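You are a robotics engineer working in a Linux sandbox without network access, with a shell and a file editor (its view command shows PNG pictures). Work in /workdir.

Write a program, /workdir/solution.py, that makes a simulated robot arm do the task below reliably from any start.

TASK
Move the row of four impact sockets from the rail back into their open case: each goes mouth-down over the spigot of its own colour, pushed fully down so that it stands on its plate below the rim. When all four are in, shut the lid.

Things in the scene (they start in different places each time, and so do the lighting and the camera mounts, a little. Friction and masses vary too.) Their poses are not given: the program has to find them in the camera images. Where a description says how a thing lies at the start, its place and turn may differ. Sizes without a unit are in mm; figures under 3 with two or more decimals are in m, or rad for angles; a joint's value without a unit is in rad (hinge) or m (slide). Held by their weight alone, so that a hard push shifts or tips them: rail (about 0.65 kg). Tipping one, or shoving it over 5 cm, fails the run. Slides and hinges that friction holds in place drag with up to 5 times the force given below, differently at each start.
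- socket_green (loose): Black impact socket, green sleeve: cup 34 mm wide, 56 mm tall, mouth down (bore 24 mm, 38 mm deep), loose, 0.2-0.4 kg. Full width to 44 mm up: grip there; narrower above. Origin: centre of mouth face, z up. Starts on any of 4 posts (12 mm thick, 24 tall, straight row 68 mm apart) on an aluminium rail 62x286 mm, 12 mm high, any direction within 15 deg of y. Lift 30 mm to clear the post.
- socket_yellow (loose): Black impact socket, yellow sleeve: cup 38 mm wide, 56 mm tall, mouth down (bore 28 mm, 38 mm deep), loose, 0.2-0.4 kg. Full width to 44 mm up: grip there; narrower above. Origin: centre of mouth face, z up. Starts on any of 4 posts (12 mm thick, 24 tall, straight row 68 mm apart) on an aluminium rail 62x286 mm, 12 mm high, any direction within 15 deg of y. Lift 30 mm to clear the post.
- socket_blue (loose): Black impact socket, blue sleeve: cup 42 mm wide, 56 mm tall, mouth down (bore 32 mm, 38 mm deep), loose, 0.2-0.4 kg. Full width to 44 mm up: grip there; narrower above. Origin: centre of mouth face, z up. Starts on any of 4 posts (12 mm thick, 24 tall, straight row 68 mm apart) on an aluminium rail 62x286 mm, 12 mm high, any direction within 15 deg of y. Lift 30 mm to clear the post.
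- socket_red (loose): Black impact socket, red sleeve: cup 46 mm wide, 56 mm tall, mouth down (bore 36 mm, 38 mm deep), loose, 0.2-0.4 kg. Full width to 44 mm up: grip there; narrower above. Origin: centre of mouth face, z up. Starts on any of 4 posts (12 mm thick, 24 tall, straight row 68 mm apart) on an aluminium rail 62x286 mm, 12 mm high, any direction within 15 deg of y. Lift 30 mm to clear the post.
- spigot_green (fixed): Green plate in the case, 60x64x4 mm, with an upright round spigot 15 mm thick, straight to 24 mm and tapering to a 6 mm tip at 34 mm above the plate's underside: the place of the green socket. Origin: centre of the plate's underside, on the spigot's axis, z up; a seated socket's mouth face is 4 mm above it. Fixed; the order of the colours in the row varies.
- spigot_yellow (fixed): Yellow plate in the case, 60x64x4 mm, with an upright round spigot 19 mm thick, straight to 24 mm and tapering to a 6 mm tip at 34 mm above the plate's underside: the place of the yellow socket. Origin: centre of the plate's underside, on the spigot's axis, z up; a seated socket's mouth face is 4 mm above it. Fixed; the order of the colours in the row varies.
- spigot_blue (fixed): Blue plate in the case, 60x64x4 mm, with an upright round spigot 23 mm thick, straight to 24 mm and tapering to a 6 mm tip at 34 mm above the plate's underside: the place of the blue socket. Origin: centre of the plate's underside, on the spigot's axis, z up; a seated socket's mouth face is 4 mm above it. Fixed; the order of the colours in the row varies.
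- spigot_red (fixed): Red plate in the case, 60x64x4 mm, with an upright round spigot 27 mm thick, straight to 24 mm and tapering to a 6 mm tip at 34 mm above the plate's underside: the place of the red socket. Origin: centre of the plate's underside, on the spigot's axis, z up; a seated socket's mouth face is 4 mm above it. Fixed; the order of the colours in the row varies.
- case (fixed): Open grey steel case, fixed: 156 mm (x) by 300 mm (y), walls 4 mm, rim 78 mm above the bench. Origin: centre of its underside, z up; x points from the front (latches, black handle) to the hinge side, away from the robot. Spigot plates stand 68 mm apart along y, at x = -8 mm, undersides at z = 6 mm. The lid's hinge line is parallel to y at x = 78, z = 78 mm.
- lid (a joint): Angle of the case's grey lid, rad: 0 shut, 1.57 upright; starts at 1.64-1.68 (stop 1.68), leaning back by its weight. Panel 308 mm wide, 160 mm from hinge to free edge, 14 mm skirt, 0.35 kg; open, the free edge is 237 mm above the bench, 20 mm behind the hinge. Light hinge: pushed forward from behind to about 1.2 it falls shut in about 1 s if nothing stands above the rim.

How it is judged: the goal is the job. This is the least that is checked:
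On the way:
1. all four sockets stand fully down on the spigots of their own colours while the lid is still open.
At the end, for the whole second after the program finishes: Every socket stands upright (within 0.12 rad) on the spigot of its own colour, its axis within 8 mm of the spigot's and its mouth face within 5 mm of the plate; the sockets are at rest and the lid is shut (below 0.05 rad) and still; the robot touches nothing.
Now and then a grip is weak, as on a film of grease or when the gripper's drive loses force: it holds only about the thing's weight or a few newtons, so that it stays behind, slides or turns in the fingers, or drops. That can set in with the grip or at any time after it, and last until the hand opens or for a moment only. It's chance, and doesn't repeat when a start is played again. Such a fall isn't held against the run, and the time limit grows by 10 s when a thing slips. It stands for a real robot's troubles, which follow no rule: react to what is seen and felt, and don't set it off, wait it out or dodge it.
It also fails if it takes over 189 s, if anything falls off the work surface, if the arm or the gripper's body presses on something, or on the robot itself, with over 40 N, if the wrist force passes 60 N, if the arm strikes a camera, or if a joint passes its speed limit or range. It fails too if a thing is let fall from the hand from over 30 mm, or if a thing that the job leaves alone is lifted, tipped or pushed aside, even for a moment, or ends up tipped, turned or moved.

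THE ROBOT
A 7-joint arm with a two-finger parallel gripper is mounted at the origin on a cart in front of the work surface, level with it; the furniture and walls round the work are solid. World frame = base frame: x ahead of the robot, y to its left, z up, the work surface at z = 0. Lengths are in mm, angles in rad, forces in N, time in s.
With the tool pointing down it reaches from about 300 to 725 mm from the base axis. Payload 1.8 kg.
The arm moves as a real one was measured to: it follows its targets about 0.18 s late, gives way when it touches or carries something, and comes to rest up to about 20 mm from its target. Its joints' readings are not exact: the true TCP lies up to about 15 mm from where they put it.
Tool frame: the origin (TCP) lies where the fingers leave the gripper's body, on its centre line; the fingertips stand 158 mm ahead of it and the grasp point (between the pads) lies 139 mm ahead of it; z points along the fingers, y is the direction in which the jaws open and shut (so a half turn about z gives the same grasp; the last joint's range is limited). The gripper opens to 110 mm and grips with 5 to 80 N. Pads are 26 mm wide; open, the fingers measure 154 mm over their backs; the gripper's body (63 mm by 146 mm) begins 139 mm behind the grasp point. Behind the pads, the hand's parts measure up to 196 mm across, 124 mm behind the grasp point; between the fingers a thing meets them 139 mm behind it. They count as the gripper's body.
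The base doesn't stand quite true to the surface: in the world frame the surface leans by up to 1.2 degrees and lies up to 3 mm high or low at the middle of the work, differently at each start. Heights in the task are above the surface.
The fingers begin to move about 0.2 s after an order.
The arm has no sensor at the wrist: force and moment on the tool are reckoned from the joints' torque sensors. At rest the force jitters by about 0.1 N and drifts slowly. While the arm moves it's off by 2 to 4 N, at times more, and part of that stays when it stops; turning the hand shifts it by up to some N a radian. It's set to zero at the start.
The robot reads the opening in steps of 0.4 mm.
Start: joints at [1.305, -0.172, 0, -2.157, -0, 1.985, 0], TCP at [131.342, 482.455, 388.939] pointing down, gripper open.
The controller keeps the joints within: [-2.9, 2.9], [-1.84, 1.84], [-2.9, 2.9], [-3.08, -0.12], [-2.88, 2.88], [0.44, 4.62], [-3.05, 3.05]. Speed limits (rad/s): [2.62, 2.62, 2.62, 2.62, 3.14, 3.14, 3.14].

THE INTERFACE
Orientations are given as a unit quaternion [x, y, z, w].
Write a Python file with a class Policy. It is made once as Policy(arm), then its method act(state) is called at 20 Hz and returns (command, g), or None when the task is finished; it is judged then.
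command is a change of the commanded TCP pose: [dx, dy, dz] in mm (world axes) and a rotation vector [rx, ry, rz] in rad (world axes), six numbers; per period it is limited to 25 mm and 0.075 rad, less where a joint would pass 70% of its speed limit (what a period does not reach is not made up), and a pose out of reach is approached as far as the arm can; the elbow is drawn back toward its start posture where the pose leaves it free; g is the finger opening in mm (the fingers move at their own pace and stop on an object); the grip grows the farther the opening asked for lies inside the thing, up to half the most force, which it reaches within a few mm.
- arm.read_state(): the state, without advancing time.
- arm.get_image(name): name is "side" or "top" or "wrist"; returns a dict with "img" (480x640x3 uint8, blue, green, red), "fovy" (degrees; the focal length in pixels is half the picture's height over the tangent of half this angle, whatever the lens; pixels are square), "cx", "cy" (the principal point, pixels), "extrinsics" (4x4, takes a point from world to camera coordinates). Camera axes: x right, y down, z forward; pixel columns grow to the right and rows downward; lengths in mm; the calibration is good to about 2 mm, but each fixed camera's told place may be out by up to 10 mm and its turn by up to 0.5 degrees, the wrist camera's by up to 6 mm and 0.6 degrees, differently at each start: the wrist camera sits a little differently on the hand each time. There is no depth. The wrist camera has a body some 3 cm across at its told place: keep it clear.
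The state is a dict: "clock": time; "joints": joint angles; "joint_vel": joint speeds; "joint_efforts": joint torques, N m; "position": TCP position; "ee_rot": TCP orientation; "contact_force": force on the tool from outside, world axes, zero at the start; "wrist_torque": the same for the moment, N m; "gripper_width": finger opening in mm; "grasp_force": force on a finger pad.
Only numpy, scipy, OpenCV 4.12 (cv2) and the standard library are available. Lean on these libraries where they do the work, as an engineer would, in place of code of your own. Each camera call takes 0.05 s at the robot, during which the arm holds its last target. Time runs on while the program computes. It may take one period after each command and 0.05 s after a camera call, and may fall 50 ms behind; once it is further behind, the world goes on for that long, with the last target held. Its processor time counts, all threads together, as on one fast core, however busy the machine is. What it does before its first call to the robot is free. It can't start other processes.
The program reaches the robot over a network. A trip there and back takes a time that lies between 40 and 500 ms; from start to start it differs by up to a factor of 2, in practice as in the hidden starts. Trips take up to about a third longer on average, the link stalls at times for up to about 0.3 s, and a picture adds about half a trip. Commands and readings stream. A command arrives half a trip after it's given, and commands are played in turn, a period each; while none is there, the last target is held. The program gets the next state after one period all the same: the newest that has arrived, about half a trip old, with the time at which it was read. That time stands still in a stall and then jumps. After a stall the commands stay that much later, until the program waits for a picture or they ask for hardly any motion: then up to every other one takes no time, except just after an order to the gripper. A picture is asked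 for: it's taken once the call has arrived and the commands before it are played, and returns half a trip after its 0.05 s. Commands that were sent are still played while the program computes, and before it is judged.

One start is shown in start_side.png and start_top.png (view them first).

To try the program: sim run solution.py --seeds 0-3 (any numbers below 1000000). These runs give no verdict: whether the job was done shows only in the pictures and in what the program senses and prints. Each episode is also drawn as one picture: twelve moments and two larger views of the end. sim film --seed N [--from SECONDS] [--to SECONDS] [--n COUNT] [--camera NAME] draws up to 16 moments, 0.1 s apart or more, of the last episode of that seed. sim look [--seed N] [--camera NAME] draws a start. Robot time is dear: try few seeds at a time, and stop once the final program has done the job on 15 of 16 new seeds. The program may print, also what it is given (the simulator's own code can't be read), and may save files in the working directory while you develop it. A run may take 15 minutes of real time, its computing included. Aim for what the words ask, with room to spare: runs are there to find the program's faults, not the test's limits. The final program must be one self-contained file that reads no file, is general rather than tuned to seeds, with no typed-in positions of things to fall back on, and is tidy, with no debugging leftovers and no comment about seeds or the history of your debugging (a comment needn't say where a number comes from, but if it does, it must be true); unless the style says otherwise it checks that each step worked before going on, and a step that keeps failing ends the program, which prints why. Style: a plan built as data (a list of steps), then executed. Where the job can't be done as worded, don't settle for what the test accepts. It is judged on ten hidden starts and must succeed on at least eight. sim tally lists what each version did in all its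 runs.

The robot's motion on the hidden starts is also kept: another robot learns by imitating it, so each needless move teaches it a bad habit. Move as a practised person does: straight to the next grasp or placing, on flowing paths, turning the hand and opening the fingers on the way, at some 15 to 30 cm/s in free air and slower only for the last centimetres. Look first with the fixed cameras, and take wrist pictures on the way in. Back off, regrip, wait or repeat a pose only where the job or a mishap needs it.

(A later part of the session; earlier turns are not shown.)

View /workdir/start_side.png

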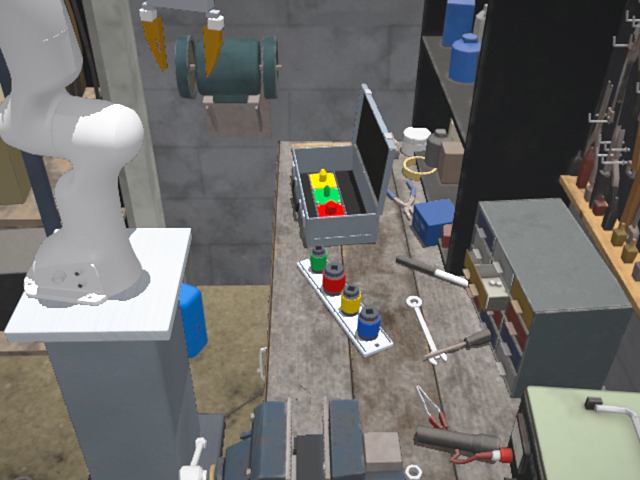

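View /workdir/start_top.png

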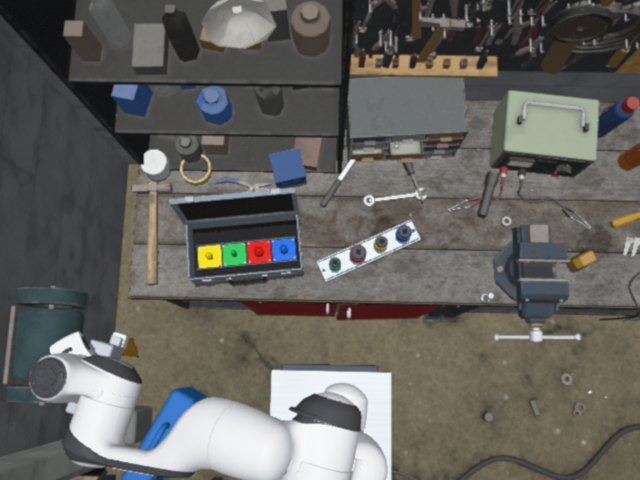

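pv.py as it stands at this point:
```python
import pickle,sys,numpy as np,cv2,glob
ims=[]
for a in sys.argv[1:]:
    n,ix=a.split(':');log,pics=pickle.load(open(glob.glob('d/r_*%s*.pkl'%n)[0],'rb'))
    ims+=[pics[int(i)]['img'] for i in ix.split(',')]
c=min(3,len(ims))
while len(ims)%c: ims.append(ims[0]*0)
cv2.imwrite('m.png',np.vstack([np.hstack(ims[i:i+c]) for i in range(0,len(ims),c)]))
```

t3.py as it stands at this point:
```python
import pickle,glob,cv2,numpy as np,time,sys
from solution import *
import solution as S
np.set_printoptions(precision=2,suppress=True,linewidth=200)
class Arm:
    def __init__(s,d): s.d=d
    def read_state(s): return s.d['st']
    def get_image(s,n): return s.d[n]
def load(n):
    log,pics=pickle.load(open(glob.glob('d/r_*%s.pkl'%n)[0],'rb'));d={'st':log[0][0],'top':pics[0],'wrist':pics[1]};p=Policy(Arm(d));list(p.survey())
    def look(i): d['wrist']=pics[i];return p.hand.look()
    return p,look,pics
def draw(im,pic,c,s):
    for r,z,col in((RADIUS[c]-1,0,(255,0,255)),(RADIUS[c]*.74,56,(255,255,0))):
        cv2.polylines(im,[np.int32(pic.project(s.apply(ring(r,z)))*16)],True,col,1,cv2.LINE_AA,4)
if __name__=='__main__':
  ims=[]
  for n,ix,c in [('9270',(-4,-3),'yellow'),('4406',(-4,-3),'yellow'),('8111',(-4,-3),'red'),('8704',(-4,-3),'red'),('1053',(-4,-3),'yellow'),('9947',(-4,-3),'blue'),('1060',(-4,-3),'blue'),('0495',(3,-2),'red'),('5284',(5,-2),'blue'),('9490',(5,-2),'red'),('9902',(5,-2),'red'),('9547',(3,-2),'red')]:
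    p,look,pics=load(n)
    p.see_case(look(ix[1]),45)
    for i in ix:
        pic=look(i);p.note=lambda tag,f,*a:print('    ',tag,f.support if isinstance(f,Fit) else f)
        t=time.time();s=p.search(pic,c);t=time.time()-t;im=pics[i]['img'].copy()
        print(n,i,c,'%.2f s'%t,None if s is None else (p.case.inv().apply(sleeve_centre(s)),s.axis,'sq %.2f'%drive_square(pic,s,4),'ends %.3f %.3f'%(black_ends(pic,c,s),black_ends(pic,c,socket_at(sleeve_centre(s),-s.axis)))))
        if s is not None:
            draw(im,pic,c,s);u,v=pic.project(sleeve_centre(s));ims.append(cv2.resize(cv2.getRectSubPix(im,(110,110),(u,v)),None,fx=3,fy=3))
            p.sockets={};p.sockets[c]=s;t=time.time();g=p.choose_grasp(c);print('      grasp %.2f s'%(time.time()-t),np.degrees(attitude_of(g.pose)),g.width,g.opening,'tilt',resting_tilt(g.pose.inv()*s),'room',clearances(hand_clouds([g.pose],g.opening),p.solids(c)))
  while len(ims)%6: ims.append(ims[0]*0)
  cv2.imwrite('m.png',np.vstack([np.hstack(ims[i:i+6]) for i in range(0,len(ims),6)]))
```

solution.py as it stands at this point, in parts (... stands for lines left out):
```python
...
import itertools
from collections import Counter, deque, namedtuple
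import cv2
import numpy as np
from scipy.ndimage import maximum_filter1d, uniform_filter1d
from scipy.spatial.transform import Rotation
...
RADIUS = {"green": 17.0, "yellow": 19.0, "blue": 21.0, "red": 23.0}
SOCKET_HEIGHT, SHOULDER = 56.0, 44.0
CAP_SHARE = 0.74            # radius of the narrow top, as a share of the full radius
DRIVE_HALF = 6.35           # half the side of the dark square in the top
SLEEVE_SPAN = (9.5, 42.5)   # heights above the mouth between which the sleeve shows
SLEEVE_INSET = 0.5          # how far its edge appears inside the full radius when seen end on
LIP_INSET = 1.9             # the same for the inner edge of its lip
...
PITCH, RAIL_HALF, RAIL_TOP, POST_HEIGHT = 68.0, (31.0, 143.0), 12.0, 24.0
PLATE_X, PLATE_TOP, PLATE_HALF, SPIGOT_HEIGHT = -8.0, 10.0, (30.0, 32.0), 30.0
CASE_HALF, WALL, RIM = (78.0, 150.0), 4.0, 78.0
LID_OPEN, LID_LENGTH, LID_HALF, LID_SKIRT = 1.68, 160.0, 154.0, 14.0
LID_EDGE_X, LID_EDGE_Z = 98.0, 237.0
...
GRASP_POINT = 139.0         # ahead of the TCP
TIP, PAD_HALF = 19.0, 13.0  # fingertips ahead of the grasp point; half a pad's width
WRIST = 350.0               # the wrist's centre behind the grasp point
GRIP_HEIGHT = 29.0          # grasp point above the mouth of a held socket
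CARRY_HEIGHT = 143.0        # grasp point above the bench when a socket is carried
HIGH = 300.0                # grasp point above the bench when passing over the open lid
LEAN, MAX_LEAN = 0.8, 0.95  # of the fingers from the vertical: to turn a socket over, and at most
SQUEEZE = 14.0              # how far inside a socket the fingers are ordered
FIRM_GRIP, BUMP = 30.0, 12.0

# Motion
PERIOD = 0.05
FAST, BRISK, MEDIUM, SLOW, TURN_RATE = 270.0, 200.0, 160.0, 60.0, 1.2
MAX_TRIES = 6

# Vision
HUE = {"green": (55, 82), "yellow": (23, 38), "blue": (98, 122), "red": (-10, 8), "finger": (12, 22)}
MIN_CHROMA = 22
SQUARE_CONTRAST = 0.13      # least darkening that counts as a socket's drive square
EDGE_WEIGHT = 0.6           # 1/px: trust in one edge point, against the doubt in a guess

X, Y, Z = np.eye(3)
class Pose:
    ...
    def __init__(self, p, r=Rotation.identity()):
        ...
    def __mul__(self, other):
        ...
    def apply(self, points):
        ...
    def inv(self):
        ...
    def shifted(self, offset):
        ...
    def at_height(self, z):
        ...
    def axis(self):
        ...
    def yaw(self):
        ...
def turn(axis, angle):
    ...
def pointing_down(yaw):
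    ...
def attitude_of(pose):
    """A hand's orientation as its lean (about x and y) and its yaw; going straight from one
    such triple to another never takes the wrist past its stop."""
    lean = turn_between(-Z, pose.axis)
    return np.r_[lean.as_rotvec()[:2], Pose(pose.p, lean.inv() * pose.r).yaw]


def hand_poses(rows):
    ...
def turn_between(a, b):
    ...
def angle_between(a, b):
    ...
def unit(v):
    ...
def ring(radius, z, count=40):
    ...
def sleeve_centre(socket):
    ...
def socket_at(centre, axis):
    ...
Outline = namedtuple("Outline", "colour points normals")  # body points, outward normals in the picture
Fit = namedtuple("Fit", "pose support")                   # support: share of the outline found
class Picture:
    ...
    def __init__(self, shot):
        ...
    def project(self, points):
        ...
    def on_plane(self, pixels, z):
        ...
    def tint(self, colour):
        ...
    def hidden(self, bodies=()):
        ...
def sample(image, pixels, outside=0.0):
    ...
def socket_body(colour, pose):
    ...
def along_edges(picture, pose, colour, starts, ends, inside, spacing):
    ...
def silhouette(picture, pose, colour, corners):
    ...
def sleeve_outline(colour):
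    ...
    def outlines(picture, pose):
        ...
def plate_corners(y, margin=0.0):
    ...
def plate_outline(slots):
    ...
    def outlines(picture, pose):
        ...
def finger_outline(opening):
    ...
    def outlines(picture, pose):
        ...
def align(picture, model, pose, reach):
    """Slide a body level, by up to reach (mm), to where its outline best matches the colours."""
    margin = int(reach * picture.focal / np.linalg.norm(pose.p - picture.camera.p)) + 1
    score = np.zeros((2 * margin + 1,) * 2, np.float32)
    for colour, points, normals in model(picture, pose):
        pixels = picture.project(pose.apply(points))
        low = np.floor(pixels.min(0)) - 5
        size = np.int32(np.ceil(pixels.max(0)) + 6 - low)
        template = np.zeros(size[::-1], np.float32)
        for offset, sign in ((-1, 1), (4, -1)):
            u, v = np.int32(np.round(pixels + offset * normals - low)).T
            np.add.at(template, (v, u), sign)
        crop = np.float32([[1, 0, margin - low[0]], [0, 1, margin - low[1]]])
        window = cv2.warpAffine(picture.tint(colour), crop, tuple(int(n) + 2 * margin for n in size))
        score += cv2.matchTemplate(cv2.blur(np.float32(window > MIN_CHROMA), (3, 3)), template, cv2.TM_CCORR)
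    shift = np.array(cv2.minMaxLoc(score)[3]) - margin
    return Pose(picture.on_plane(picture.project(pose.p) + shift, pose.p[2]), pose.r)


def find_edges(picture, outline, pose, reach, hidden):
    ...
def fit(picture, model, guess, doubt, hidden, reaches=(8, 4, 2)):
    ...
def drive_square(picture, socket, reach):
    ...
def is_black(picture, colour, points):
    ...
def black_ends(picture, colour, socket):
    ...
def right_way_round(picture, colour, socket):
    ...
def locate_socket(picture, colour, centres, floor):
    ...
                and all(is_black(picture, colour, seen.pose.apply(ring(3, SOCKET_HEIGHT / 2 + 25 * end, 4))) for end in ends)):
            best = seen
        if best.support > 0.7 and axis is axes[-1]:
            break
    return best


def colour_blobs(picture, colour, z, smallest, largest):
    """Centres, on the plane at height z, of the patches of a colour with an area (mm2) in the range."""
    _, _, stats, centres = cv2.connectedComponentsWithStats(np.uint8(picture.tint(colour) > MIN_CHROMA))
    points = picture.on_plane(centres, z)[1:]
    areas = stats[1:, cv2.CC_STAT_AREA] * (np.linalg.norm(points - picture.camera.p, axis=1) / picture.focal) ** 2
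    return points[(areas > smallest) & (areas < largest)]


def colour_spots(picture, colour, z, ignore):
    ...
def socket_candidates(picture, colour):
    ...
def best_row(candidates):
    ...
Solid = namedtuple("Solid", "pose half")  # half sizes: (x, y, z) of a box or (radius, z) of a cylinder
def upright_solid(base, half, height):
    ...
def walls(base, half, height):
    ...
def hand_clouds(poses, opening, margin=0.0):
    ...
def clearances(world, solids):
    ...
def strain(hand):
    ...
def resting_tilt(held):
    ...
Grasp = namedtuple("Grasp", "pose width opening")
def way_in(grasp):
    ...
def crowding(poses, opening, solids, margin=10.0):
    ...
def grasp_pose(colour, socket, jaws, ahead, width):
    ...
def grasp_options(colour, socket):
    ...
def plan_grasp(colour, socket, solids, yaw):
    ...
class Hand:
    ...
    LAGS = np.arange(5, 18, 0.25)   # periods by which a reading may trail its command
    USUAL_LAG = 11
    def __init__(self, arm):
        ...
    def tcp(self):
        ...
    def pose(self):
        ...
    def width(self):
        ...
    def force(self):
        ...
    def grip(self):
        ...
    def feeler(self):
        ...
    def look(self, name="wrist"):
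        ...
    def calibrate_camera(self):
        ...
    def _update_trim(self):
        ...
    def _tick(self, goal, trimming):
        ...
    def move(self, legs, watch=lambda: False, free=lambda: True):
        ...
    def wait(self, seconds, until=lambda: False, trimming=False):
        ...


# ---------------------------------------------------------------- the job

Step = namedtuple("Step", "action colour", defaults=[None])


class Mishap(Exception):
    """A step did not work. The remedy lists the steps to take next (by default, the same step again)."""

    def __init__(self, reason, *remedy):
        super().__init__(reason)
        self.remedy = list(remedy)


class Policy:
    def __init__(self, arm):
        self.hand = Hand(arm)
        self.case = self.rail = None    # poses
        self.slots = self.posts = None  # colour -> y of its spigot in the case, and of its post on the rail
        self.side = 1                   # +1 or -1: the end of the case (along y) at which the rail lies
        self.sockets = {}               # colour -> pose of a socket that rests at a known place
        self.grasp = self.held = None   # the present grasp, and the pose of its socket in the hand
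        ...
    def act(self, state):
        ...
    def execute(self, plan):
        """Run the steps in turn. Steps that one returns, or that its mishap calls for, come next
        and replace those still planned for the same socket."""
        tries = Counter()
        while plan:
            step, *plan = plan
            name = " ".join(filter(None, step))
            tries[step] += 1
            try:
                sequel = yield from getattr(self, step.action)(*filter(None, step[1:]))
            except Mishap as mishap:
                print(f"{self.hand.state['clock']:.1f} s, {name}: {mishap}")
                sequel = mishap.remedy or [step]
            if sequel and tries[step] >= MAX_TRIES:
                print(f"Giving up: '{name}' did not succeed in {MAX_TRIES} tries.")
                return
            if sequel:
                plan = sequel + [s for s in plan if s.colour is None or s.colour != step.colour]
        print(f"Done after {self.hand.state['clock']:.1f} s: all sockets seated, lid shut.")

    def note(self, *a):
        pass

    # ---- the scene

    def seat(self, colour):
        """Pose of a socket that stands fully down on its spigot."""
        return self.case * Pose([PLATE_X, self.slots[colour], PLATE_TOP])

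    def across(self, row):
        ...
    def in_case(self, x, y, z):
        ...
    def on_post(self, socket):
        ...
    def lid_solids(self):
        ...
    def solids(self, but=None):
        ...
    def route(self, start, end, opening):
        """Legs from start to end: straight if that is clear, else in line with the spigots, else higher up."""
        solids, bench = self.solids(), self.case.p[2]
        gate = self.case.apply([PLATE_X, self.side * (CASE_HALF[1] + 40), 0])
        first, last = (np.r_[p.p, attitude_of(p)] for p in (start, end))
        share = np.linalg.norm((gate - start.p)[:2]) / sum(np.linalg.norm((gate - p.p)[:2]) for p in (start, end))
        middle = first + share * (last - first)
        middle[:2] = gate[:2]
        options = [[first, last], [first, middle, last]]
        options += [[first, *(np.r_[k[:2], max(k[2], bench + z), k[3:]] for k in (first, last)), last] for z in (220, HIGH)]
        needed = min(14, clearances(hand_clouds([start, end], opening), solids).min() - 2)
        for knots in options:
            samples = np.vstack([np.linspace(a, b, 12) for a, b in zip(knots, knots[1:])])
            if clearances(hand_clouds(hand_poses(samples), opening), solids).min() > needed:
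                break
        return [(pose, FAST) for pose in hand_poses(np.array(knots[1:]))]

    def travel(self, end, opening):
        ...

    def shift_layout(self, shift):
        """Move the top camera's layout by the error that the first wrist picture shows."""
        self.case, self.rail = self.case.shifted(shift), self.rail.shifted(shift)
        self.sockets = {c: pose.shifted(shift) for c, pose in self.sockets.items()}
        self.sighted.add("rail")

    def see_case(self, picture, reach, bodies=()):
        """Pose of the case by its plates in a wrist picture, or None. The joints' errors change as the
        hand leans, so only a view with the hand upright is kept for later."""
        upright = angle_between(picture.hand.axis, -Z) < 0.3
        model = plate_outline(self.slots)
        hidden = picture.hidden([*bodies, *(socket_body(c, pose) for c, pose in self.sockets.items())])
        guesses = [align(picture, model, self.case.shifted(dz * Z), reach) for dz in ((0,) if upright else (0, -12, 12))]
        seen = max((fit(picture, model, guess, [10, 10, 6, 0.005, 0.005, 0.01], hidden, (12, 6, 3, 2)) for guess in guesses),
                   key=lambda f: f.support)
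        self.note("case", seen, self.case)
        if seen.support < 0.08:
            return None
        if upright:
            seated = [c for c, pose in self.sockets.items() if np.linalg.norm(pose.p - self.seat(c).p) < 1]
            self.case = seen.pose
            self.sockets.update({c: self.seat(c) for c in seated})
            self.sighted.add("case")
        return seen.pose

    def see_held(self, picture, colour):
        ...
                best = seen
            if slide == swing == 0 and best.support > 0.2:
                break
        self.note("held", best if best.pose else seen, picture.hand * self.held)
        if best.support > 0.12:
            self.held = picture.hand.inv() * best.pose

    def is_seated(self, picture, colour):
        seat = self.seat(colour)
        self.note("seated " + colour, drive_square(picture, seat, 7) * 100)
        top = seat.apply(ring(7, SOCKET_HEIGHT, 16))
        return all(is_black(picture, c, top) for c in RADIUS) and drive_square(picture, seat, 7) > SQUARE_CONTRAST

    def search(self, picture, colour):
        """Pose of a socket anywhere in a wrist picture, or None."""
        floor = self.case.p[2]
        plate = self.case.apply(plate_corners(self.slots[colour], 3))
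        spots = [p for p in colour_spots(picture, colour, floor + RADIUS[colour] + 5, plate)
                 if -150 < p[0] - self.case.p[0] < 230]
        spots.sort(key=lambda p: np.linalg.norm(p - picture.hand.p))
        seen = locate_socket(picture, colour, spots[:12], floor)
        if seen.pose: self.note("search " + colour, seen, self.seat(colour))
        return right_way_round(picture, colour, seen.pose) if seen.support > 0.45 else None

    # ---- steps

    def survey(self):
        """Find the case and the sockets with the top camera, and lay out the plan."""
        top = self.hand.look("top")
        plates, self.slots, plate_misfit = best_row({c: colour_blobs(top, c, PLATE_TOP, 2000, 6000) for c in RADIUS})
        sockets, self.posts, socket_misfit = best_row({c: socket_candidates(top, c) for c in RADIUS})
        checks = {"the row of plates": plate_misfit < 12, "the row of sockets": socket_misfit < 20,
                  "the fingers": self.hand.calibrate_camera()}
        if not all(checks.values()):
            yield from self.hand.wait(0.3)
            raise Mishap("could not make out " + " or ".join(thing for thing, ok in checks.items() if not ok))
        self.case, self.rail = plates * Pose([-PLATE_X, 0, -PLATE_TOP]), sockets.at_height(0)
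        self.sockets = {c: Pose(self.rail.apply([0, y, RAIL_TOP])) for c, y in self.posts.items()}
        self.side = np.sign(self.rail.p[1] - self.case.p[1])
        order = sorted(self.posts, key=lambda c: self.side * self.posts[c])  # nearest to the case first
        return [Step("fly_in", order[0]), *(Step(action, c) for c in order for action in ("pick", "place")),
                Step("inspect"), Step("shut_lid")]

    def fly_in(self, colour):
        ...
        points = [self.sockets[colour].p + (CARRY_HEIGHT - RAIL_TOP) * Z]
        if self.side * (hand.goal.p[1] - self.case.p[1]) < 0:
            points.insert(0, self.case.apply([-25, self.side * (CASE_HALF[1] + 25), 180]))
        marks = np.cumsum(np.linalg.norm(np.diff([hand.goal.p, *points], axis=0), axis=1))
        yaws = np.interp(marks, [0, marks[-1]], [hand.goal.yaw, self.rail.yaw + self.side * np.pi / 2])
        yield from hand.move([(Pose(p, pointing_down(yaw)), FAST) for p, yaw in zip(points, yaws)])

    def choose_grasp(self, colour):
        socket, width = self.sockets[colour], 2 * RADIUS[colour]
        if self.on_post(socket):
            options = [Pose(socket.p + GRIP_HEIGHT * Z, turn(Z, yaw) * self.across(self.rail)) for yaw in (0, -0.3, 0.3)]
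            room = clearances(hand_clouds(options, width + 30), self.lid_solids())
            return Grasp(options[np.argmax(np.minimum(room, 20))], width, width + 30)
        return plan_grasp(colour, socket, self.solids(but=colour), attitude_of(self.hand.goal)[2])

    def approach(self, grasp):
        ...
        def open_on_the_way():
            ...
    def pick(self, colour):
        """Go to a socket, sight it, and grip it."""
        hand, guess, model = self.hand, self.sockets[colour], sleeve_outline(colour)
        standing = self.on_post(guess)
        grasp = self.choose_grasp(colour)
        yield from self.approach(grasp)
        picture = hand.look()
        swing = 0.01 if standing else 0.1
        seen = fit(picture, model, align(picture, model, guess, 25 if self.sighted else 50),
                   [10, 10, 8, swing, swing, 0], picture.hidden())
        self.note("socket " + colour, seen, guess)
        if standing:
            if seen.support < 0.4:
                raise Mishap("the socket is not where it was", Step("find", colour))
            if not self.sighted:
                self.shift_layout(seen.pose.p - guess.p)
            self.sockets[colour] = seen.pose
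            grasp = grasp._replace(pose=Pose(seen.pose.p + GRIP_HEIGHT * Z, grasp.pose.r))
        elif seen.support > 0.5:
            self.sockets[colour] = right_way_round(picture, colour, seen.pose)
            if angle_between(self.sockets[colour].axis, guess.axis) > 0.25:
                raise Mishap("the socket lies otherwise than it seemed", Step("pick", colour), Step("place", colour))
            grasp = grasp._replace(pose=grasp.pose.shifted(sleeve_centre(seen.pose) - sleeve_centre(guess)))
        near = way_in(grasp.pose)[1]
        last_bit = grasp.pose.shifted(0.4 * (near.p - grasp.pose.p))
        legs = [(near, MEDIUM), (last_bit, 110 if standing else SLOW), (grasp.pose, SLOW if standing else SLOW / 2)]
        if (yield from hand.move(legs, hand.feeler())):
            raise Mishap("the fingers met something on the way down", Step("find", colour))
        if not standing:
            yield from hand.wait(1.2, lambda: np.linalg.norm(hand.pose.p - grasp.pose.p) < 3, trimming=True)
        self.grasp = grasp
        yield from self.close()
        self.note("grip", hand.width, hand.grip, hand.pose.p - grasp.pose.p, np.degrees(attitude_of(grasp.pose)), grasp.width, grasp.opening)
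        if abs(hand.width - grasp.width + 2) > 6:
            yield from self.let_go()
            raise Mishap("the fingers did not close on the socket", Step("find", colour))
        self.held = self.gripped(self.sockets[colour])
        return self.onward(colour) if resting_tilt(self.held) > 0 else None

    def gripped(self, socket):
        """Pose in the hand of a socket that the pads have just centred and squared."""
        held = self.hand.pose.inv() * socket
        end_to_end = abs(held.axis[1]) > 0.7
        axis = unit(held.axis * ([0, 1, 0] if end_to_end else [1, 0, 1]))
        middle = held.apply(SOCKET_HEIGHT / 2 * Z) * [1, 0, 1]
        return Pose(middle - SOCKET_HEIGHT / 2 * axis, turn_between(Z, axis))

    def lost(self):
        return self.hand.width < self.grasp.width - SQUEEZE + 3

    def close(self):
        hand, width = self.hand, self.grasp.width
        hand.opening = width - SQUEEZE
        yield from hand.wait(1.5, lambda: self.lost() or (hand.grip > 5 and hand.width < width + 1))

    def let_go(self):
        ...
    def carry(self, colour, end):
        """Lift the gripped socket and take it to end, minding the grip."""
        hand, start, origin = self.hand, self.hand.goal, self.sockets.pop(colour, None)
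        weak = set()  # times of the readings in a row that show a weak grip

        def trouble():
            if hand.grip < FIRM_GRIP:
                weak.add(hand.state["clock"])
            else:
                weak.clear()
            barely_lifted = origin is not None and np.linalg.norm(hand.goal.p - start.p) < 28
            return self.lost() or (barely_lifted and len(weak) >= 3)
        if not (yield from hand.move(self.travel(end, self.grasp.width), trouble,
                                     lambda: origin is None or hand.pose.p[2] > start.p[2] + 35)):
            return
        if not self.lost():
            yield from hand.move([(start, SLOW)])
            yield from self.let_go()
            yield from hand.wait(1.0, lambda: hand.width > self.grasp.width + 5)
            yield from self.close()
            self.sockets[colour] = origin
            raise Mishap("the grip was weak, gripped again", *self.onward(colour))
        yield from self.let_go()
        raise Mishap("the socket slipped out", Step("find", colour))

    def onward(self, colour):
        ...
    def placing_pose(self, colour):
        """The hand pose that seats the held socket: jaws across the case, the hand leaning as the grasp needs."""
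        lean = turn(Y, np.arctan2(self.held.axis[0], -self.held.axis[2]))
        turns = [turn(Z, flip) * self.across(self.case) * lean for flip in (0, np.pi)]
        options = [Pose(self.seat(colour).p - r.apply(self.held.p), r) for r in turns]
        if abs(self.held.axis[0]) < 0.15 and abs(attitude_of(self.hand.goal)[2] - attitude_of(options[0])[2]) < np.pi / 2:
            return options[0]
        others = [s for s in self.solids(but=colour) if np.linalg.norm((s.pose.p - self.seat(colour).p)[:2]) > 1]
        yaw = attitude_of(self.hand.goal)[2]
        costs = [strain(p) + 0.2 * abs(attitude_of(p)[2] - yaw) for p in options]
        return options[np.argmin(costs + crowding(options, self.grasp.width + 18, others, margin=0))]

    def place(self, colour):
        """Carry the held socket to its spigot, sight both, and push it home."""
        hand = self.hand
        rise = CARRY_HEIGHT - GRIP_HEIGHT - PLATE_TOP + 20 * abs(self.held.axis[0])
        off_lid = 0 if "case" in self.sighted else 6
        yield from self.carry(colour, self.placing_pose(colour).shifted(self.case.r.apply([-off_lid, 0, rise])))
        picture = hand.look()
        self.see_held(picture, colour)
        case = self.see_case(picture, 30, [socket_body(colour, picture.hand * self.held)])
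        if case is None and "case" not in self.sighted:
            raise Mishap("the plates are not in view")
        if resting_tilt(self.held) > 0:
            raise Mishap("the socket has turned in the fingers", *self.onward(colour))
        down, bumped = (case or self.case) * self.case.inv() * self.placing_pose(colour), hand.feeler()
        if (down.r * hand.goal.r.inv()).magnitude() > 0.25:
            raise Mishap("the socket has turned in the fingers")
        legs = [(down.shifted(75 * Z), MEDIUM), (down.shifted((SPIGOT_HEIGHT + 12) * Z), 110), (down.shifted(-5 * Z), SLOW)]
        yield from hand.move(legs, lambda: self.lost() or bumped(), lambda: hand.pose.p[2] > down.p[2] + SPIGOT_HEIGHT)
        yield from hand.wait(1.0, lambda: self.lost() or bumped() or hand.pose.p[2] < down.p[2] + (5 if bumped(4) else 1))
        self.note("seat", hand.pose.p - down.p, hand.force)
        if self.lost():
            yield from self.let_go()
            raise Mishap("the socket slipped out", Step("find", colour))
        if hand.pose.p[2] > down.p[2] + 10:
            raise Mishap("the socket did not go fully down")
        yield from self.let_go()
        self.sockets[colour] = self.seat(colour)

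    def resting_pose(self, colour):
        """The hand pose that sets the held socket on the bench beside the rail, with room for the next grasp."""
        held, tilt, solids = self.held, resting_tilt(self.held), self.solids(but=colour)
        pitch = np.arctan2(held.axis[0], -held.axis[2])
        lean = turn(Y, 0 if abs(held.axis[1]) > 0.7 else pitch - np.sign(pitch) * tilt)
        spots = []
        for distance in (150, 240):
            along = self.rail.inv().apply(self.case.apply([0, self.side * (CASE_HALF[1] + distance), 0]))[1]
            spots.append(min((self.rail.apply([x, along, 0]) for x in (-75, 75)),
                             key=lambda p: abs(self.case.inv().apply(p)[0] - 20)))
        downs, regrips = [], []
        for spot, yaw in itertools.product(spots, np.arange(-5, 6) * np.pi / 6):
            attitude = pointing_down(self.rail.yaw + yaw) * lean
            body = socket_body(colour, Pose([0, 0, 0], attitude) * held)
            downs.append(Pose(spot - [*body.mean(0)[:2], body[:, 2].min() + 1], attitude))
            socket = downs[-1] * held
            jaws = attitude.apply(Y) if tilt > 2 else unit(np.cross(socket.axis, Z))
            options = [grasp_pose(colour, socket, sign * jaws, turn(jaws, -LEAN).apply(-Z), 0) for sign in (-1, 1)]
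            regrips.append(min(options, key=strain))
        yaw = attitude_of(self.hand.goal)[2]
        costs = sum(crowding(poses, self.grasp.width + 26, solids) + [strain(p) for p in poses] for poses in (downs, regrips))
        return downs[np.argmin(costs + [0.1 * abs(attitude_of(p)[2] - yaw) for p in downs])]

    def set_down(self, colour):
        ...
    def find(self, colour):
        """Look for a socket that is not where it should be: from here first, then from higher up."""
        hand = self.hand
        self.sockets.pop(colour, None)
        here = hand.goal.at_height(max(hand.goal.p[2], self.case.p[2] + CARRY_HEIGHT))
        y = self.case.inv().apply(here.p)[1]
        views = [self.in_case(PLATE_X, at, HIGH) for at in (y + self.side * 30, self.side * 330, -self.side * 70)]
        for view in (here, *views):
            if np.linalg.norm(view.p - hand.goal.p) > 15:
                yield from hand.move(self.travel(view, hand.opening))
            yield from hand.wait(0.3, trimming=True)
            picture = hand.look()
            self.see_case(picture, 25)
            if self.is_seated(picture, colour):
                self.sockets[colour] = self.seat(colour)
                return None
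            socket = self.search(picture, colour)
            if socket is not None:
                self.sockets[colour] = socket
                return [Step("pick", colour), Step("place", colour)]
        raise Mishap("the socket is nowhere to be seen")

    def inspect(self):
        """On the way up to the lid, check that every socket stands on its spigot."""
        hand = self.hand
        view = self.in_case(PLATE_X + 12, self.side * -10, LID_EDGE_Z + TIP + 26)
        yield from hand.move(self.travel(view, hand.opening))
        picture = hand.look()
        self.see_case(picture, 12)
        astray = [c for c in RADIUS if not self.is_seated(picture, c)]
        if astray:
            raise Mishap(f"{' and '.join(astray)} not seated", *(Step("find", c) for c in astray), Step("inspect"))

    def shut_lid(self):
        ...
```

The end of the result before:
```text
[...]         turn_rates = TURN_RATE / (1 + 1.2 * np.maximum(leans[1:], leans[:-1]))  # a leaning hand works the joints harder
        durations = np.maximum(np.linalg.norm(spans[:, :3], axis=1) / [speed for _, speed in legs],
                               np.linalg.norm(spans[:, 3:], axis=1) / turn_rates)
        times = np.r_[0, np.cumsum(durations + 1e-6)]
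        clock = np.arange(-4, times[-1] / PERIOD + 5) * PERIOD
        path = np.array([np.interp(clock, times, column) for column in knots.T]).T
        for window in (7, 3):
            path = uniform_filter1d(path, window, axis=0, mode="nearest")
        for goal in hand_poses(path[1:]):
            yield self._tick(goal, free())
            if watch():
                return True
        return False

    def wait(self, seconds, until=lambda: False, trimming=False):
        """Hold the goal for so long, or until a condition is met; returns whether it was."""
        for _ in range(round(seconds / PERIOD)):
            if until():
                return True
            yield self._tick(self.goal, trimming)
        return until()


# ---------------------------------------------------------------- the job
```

```bash
cd /workdir; python3 pv.py 5254:7,8,9; sed -n '/^seed 74/,/^seed 75/p' o.txt | grep "case \[" | head -14; sed -n 333,381p solution.py
```

View /workdir/m.png

```text
      8.1 #3 case [ 437.  -204.5    6.5] d [-6.5 -3.1  4.6] tilt [-0.  0.] sup 0.47
     18.6 #5 case [ 439.6 -203.5    9.5] d [2.6 1.  3. ] tilt [0.  0.1] sup 0.46
     28.9 #7 case [ 441.2 -200.9    7.3] d [ 1.6  2.6 -2.2] tilt [0.  0.1] sup 0.40
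     30.6 #8 case [ 441.9 -204.4   13. ] d [ 0.7 -3.4  5.7] tilt [0.  0.3] sup 0.73
     32.5 #9 case [ 444.1 -190.6   11.9] d [ 2.2 13.8 -1.1] tilt [0.  0.3] sup 0.12
     35.4 #10 case [ 437.7 -208.2    7.4] d [ -6.4 -17.6  -4.5] tilt [0.  0.5] sup 0.71
     36.4 #11 case [ 437.8 -208.2    6.6] d [ 0.1 -0.  -0.8] tilt [0.  0.6] sup 0.95
     37.6 #12 case [ 437.8 -208.3    6.6] d [-0.  -0.1  0. ] tilt [-0.   0.7] sup 0.96
     40.1 #13 case [ 443.8 -192.4    7.3] d [ 6.  15.9  0.8] tilt [-0.   0.7] sup 0.12
     43.1 #14 case [ 437.5 -208.4    6. ] d [ -6.3 -16.   -1.4] tilt [-0.   0.9] sup 0.80
     43.7 #15 case [ 437.5 -208.5    5.1] d [-0.  -0.1 -0.8] tilt [-0.  1.] sup 0.95
     44.9 #16 case [ 437.5 -208.4    6.6] d [0.  0.1 1.5] tilt [-0.   1.1] sup 0.96
     47.4 #17 case [ 443.6 -185.4    7.8] d [ 6.1 23.   1.1] tilt [-0.   1.1] sup 0.10
     50.4 #18 case [ 437.7 -208.3    6. ] d [ -5.9 -23.   -1.8] tilt [-0.   1.3] sup 0.76
    shades = sample(shade, pixels.reshape(len(centres), -1, 2), outside=1.0).reshape(-1, 4, 2, 3)
    return np.median(1 - shades[:, :, 0] / shades[:, :, 1], axis=2).min(1).max()


def is_black(picture, colour, points):
    """Whether the picture is free of a colour at most of these world points."""
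    return np.mean(sample(picture.tint(colour), picture.project(points)) > 2 * MIN_CHROMA) < 0.25


def black_ends(picture, colour, socket):
    """How well the picture's edges bear out the outline of a lying socket's two black ends."""
    shade = np.log(np.float32(picture.hsv[..., 2]) + 10)
    radius, contrasts = RADIUS[colour] - 1, []
    for size, span in ((radius, (0, SLEEVE_SPAN[0])), (CAP_SHARE * RADIUS[colour], (SHOULDER, SOCKET_HEIGHT))):
        rims = np.vstack([ring(size, z, 20) for z in span])
        _, points, normals = silhouette(picture, socket, colour, rims)
        beyond = (points[:, 2] < SLEEVE_SPAN[0] - 3) | (points[:, 2] > SHOULDER + 4)
        rays = picture.project(socket.apply(points[beyond]))[:, None] + np.arange(-2, 3)[:, None] * normals[beyond, None]
        profile = sample(shade, rays, outside=np.nan)
        contrasts.extend(np.abs(profile[:, 2:] - profile[:, :-2]).max(1))
    return np.mean(np.minimum(np.nan_to_num(contrasts), 0.3))


def right_way_round(picture, colour, socket):
    """A sleeve looks the same from both ends, so let the black parts tell which end is the top."""
    centre = sleeve_centre(socket)
    to_camera = unit(picture.camera.p - centre)
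    axis = socket.axis * np.sign(socket.axis @ to_camera)
    facing, averted = socket_at(centre, axis), socket_at(centre, -axis)
    slant = angle_between(axis, to_camera)
    if slant < 1.2 and drive_square(picture, facing, 5) > SQUARE_CONTRAST:
        return facing
    if slant < 0.9:
        return averted
    return max(facing, averted, key=lambda pose: black_ends(picture, colour, pose))


def locate_socket(picture, colour, centres, floor):
    """Fit a sleeve of unknown attitude near one of some guessed centres, not far above the floor."""
    model, hidden = sleeve_outline(colour), picture.hidden()
    axes = [Z, *unit(ring(1, 1.5, 6)), *ring(1, 0, 12)[:6]]
    best = Fit(None, 0.0)
    for centre, axis in itertools.product(centres, axes):
        guess = align(picture, model, socket_at(centre, axis), 25)
        seen = fit(picture, model, guess, [8, 8, 8, 0.3, 0.3, 0], hidden, (10, 6, 3, 2))
        centre = sleeve_centre(seen.pose)
        facing = seen.pose.axis @ unit(picture.camera.p - centre)
        ends = [end for end in (-1, 1) if end * facing > -0.4]
        if (seen.support > best.support and -12 < centre[2] - floor - RADIUS[colour] < 50
```

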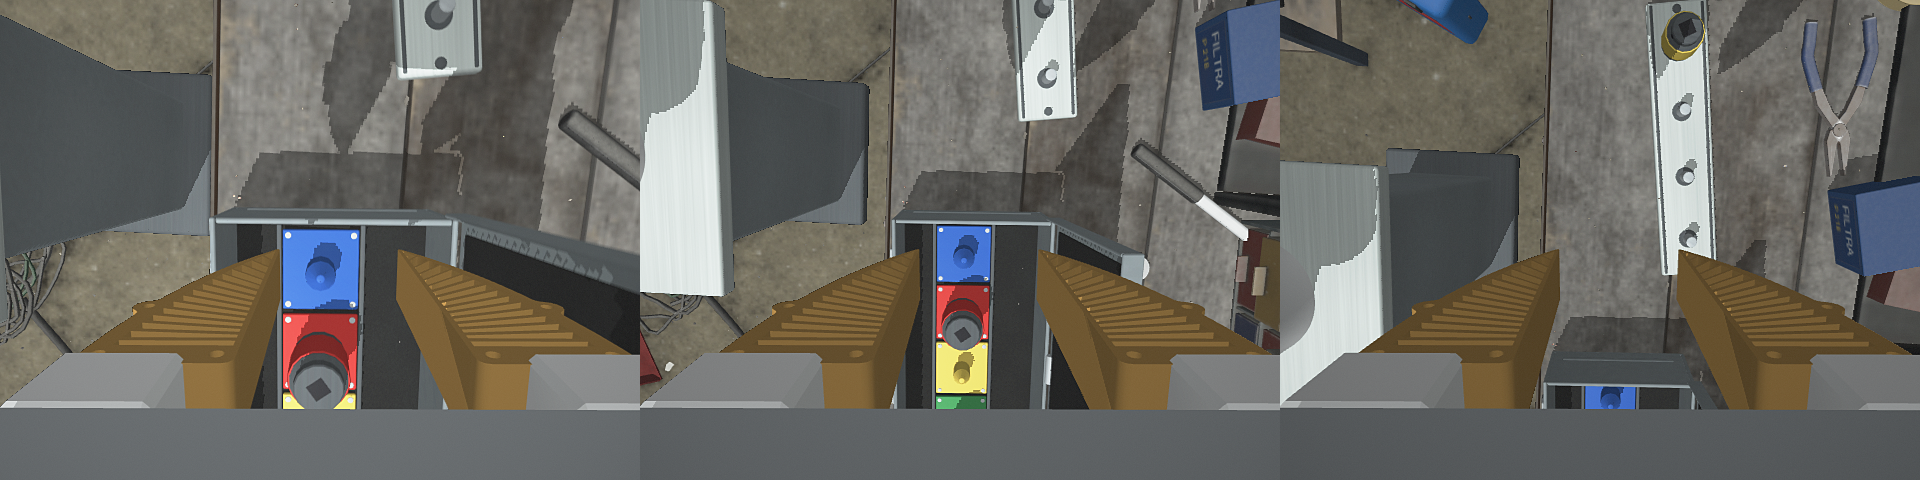

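```bash
cd /workdir; cp solution.py v2_solution.py; python3 - <<'E'
import re
s=open('solution.py').read()
def rep(a,b):
    global s
    assert s.count(a)==1,(a,s.count(a)); s=s.replace(a,b)
def between(a,b,new):
    global s
    i=s.index(a);j=s.index(b,i);s=s[:i]+new+s[j:]
rep("    def note(self, *a):\n        pass\n\n","")
s=re.sub(r"^.*self\.note\(.*\n","",s,flags=re.M)
rep("FIRM_GRIP, BUMP = 30.0, 12.0\n","FIRM_GRIP = 30.0            # pad force below which a grip counts as weak\nBUMP = 12.0                 # upward force on the hand that counts as meeting something\n")
rep("FAST, BRISK, MEDIUM, SLOW, TURN_RATE = 270.0, 200.0, 160.0, 60.0, 1.2\nMAX_TRIES = 6\n","FAST, BRISK, MEDIUM, GENTLE, SLOW = 270.0, 200.0, 160.0, 110.0, 60.0\nTURN_RATE = 1.2\nMAX_TRIES = 6               # of any one step\n")
rep('''going straight from one
    such triple to another never takes the wrist past its stop."""''','''going straight from one
    such triple to another turns the hand through yaw 0, away from the last joint's stops."""''')
rep('''        pixels = picture.project(pose.apply(points))
        low =''','''        pixels = picture.project(pose.apply(points))
        in_view = np.all(np.abs(pixels - picture.centre) < picture.centre + margin, axis=1)
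        if not in_view.any():
            continue
        pixels, normals = pixels[in_view], normals[in_view]
        low =''')
rep("    shift = np.array(cv2.minMaxLoc(score)[3]) - margin\n","    if score.max() <= 0:\n        return pose\n    shift = np.array(cv2.minMaxLoc(score)[3]) - margin\n")
rep('''        rays = picture.project(socket.apply(points[beyond]))[:, None] + np.arange(-2, 3)[:, None] * normals[beyond, None]
        profile = sample(shade, rays, outside=np.nan)
''','''        pixels = picture.project(socket.apply(points[beyond]))
        profile = sample(shade, pixels[:, None] + np.arange(-2, 3)[:, None] * normals[beyond, None], outside=np.nan)
''')
between("    for centre, axis in itertools.product(centres, axes):","def colour_blobs",'''    for guess in centres:
        for axis in axes:
            start = align(picture, model, socket_at(guess, axis), 25)
            seen = fit(picture, model, start, [8, 8, 8, 0.3, 0.3, 0], hidden, (10, 6, 3, 2))
            centre = sleeve_centre(seen.pose)
            facing = seen.pose.axis @ unit(picture.camera.p - centre)
            ends = [ring(3, SOCKET_HEIGHT / 2 + 25 * end, 4) for end in (-1, 1) if end * facing > -0.4]
            if (seen.support > best.support and -12 < centre[2] - floor - RADIUS[colour] < 50
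                    and all(is_black(picture, colour, seen.pose.apply(end)) for end in ends)):
                best = seen
        if best.support > 0.7:
            break
    return best


''')
rep("if seen.support > 0.45 else None","if seen.support > 0.5 else None")
between("class Mishap(","class Policy",'''class Mishap(Exception):
    """A step did not work. The remedy lists the steps to take next (by default, the same step again);
    patience is how often the step may be tried."""

    def __init__(self, reason, *remedy, patience=MAX_TRIES):
        super().__init__(reason)
        self.remedy, self.patience = list(remedy), patience


''')
rep("            tries[step] += 1\n","            tries[step] += 1\n            patience = MAX_TRIES\n")
rep("                sequel = mishap.remedy or [step]\n","                sequel, patience = mishap.remedy or [step], mishap.patience\n")
rep("tries[step] >= MAX_TRIES","tries[step] >= patience")
rep("in {MAX_TRIES} tries","in {tries[step]} tries")
rep('Mishap("the socket is nowhere to be seen")','Mishap("the socket is nowhere to be seen", patience=2)')
rep("def see_case(self, picture, reach, bodies=()):","def see_case(self, picture, reach, least_support, bodies=()):")
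rep("if seen.support < 0.08:","if seen.support < least_support:")
rep("self.see_case(picture, 30, [","self.see_case(picture, 30, 0.08, [")
rep("self.see_case(picture, 25)","self.see_case(picture, 25, 0.3)")
rep("self.see_case(picture, 12)","self.see_case(picture, 15, 0.3)")
between("        guesses = [align(picture, model, self.case.shifted","        if seen.support < least",'''        guesses = [self.case.shifted(dz * Z) for dz in ((0,) if upright else (0, -12, 12))]
        fits = [fit(picture, model, align(picture, model, guess, reach), [10, 10, 6, 0.005, 0.005, 0.01],
                    hidden, (12, 6, 3, 2)) for guess in guesses]
        seen = max(fits, key=lambda f: f.support)
''')
rep('''        options += [[first, *(np.r_[k[:2], max(k[2], bench + z), k[3:]] for k in (first, last)), last] for z in (220, HIGH)]
''','''        for z in (220, HIGH):
            options.append([first, *(np.r_[k[:2], max(k[2], bench + z), k[3:]] for k in (first, last)), last])
''')
rep('''            options = [Pose(socket.p + GRIP_HEIGHT * Z, turn(Z, yaw) * self.across(self.rail)) for yaw in (0, -0.3, 0.3)]
''','''            attitudes = [turn(Z, yaw) * self.across(self.rail) for yaw in (0, -0.3, 0.3)]
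            options = [Pose(socket.p + GRIP_HEIGHT * Z, attitude) for attitude in attitudes]
''')
rep("    def choose_grasp(self, colour):\n",'''    def choose_grasp(self, colour):
        """From straight above for a socket on its post, turned a little if the lid is near; else as it lies."""
''')
rep("(last_bit, 110 if standing","(last_bit, GENTLE if standing")
between("        if abs(self.held.axis[0]) < 0.15 and","        costs = [strain(p) + 0.2",'''        yaw = attitude_of(self.hand.goal)[2]
        if abs(self.held.axis[0]) < 0.15 and abs(yaw - attitude_of(options[0])[2]) < np.pi / 2:
            return options[0]
        others = [s for s in self.solids(but=colour) if np.linalg.norm((s.pose.p - self.seat(colour).p)[:2]) > 1]
''')
between("        legs = [(down.shifted(75 * Z)","        if self.lost():\n            yield from self.let_go()\n            raise Mishap(\"the socket slipped out\", Step(\"find\", colour))\n        if hand.pose",'''        legs = [(down.shifted(75 * Z), MEDIUM), (down.shifted((SPIGOT_HEIGHT + 12) * Z), GENTLE),
                (down.shifted(-5 * Z), SLOW)]

        def still_to_go():
            return hand.pose.p[2] - down.p[2]
        yield from hand.move(legs, lambda: self.lost() or bumped(), lambda: still_to_go() > SPIGOT_HEIGHT)
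        yield from hand.wait(1.0, lambda: self.lost() or bumped() or still_to_go() < (5 if bumped(4) else 1))
''')
rep("        if hand.pose.p[2] > down.p[2] + 10:","        if still_to_go() > 10:")
rep('''        costs = sum(crowding(poses, self.grasp.width + 26, solids) + [strain(p) for p in poses] for poses in (downs, regrips))
''','''        costs = sum(crowding(poses, self.grasp.width + 26, solids) + [strain(p) for p in poses]
                    for poses in (downs, regrips))
''')
rep("    def lost(self):\n",'    def lost(self):\n        """Whether the fingers have closed on nothing."""\n')
rep('''        """Lift the gripped socket and take it to end, minding the grip."""''','''        """Lift the gripped socket and take it to end. If the grip fails as the lift begins,
        put the socket back and grip it afresh."""''')
rep("    def is_seated(self, picture, colour):\n",'    def is_seated(self, picture, colour):\n        """Whether a socket\'s black top, with its drive square, shows right over this colour\'s spigot."""\n')
rep("    def survey(self):","    def survey(self):")
rep("        off_lid = 0 if \"case\" in self.sighted else 6\n","        off_lid = 0 if \"case\" in self.sighted else 6  # the top camera's idea of the case is rough\n")
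open('solution.py','w').write(s)
E
awk 'length>120{print FILENAME": "FNR": "length}' solution.py; grep -n "note\|seed" solution.py; wc -l solution.py; python3 -m pyflakes solution.py 2>/dev/null; sed -i 's/p.see_case(look(ix\[1\]),45)/p.see_case(look(ix[1]),45,.1)/' t3.py; python3 t3.py | grep -v "^  " | cut -c1-110; sim run solution.py --seeds 100-107
```

```text
1117 solution.py
9270 -4 yellow 0.77 s (array([ -52.77, -183.66,   19.57]), array([-0.92, -0.39,  0.  ]), 'sq -0.02', 'ends 0.2
9270 -3 yellow 0.10 s (array([ -50.99, -184.8 ,   21.14]), array([-0.93, -0.38,  0.01]), 'sq -0.01', 'ends 0.2
4406 -4 yellow 0.21 s None
4406 -3 yellow 0.43 s None
8111 -4 red 0.42 s (array([-61.49, 210.3 ,  20.86]), array([-0.25,  0.97,  0.02]), 'sq -0.00', 'ends 0.170 0.0
8111 -3 red 0.29 s (array([-60.45, 207.75,  21.68]), array([-0.25,  0.97, -0.01]), 'sq -0.01', 'ends 0.206 0.0
8704 -4 red 0.42 s (array([-29.05, 273.64,  28.71]), array([ 0.02, -0.02, -1.  ]), 'sq 0.01', 'ends 0.204 0.21
8704 -3 red 0.10 s (array([-28.73, 271.77,  29.93]), array([ 0.02, -0.01, -1.  ]), 'sq 0.01', 'ends 0.289 0.28
1053 -4 yellow 0.11 s (array([101.94, 189.39,  19.23]), array([-0.58, -0.81,  0.  ]), 'sq 0.32', 'ends 0.219 0
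1053 -3 yellow 0.66 s (array([102.88, 186.78,  19.64]), array([-0.59, -0.81,  0.02]), 'sq 0.31', 'ends 0.237 0
9947 -4 blue 0.10 s (array([-50.42,  25.58,  23.95]), array([-0.02,  1.  , -0.07]), 'sq -0.00', 'ends 0.283 0.
9947 -3 blue 0.10 s (array([-51.5 ,  22.84,  23.13]), array([-0.02,  1.  , -0.05]), 'sq 0.00', 'ends 0.274 0.0
1060 -4 blue 0.30 s None
1060 -3 blue 0.79 s None
0495 3 red 0.36 s None
0495 -2 red 0.09 s (array([49.79, 20.85, 31.88]), array([-0.  , -0.05, -1.  ]), 'sq 0.01', 'ends 0.266 0.300')
5284 5 blue 0.61 s None
5284 -2 blue 0.12 s (array([-51.01,  -8.89,  21.39]), array([-0.14, -0.99, -0.05]), 'sq 0.01', 'ends 0.268 0.0
9490 5 red 0.50 s None
9490 -2 red 0.10 s (array([-47.79,  96.99,  34.15]), array([-0.26,  0.26, -0.93]), 'sq 0.02', 'ends 0.241 0.21
9902 5 red 0.68 s None
9902 -2 red 0.11 s (array([-51.97, -81.53,  21.25]), array([0.05, 1.  , 0.03]), 'sq -0.01', 'ends 0.284 0.084'
9547 3 red 0.33 s None
9547 -2 red 0.10 s (array([48.45, 57.07, 27.89]), array([0.11, 0.99, 0.  ]), 'sq -0.02', 'ends 0.274 0.092')
seed 100: ran (49.75 s)
  peaks (forces smoothed over 0.04 s; joint_speed as a share of its limit): {'wrist_N': 7.01, 'joint_speed': 0.31}
  printed:
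    Done after 47.9 s: all sockets seated, lid shut.
seed 101: ran (49.6 s)
  peaks (forces smoothed over 0.04 s; joint_speed as a share of its limit): {'wrist_N': 11.76, 'joint_speed': 0.29}
  printed:
    Done after 47.9 s: all sockets seated, lid shut.
seed 102: ran (45.27 s)
  peaks (forces smoothed over 0.04 s; joint_speed as a share of its limit): {'wrist_N': 11.52, 'joint_speed': 0.25}
  printed:
    Done after 43.7 s: all sockets seated, lid shut.
seed 103: ran (45.14 s)
  peaks (forces smoothed over 0.04 s; joint_speed as a share of its limit): {'wrist_N': 7.63, 'joint_speed': 0.28}
  printed:
    Done after 43.3 s: all sockets seated, lid shut.
seed 104: ran (49.51 s)
  peaks (forces smoothed over 0.04 s; joint_speed as a share of its limit): {'wrist_N': 10.18, 'joint_speed': 0.24}
  printed:
    Done after 47.7 s: all sockets seated, lid shut.
seed 105: ran (47.91 s)
  peaks (forces smoothed over 0.04 s; joint_speed as a share of its limit): {'wrist_N': 8.18, 'joint_speed': 0.25}
  printed:
    Done after 46.1 s: all sockets seated, lid shut.
seed 106: ran (48.48 s)
  peaks (forces smoothed over 0.04 s; joint_speed as a share of its limit): {'wrist_N': 8.43, 'joint_speed': 0.27}
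  printed:
    26.4 s, place green: the grip was weak, gripped again
    Done after 46.8 s: all sockets seated, lid shut.
seed 107: ran (48.16 s)
  peaks (forces smoothed over 0.04 s; joint_speed as a share of its limit): {'wrist_N': 11.44, 'joint_speed': 0.24}
  printed:
    Done after 46.4 s: all sockets seated, lid shut.
seed 100 drawn, picture: /workdir/pics/film_70_100.png
seed 101 drawn, picture: /workdir/pics/film_70_101.png
seed 102 drawn, picture: /workdir/pics/film_70_102.png
seed 103 drawn, picture: /workdir/pics/film_70_103.png
seed 104 drawn, picture: /workdir/pics/film_70_104.png
seed 105 drawn, picture: /workdir/pics/film_70_105.png
seed 106 drawn, picture: /workdir/pics/film_70_106.png
seed 107 drawn, picture: /workdir/pics/film_70_107.png
8 run
```

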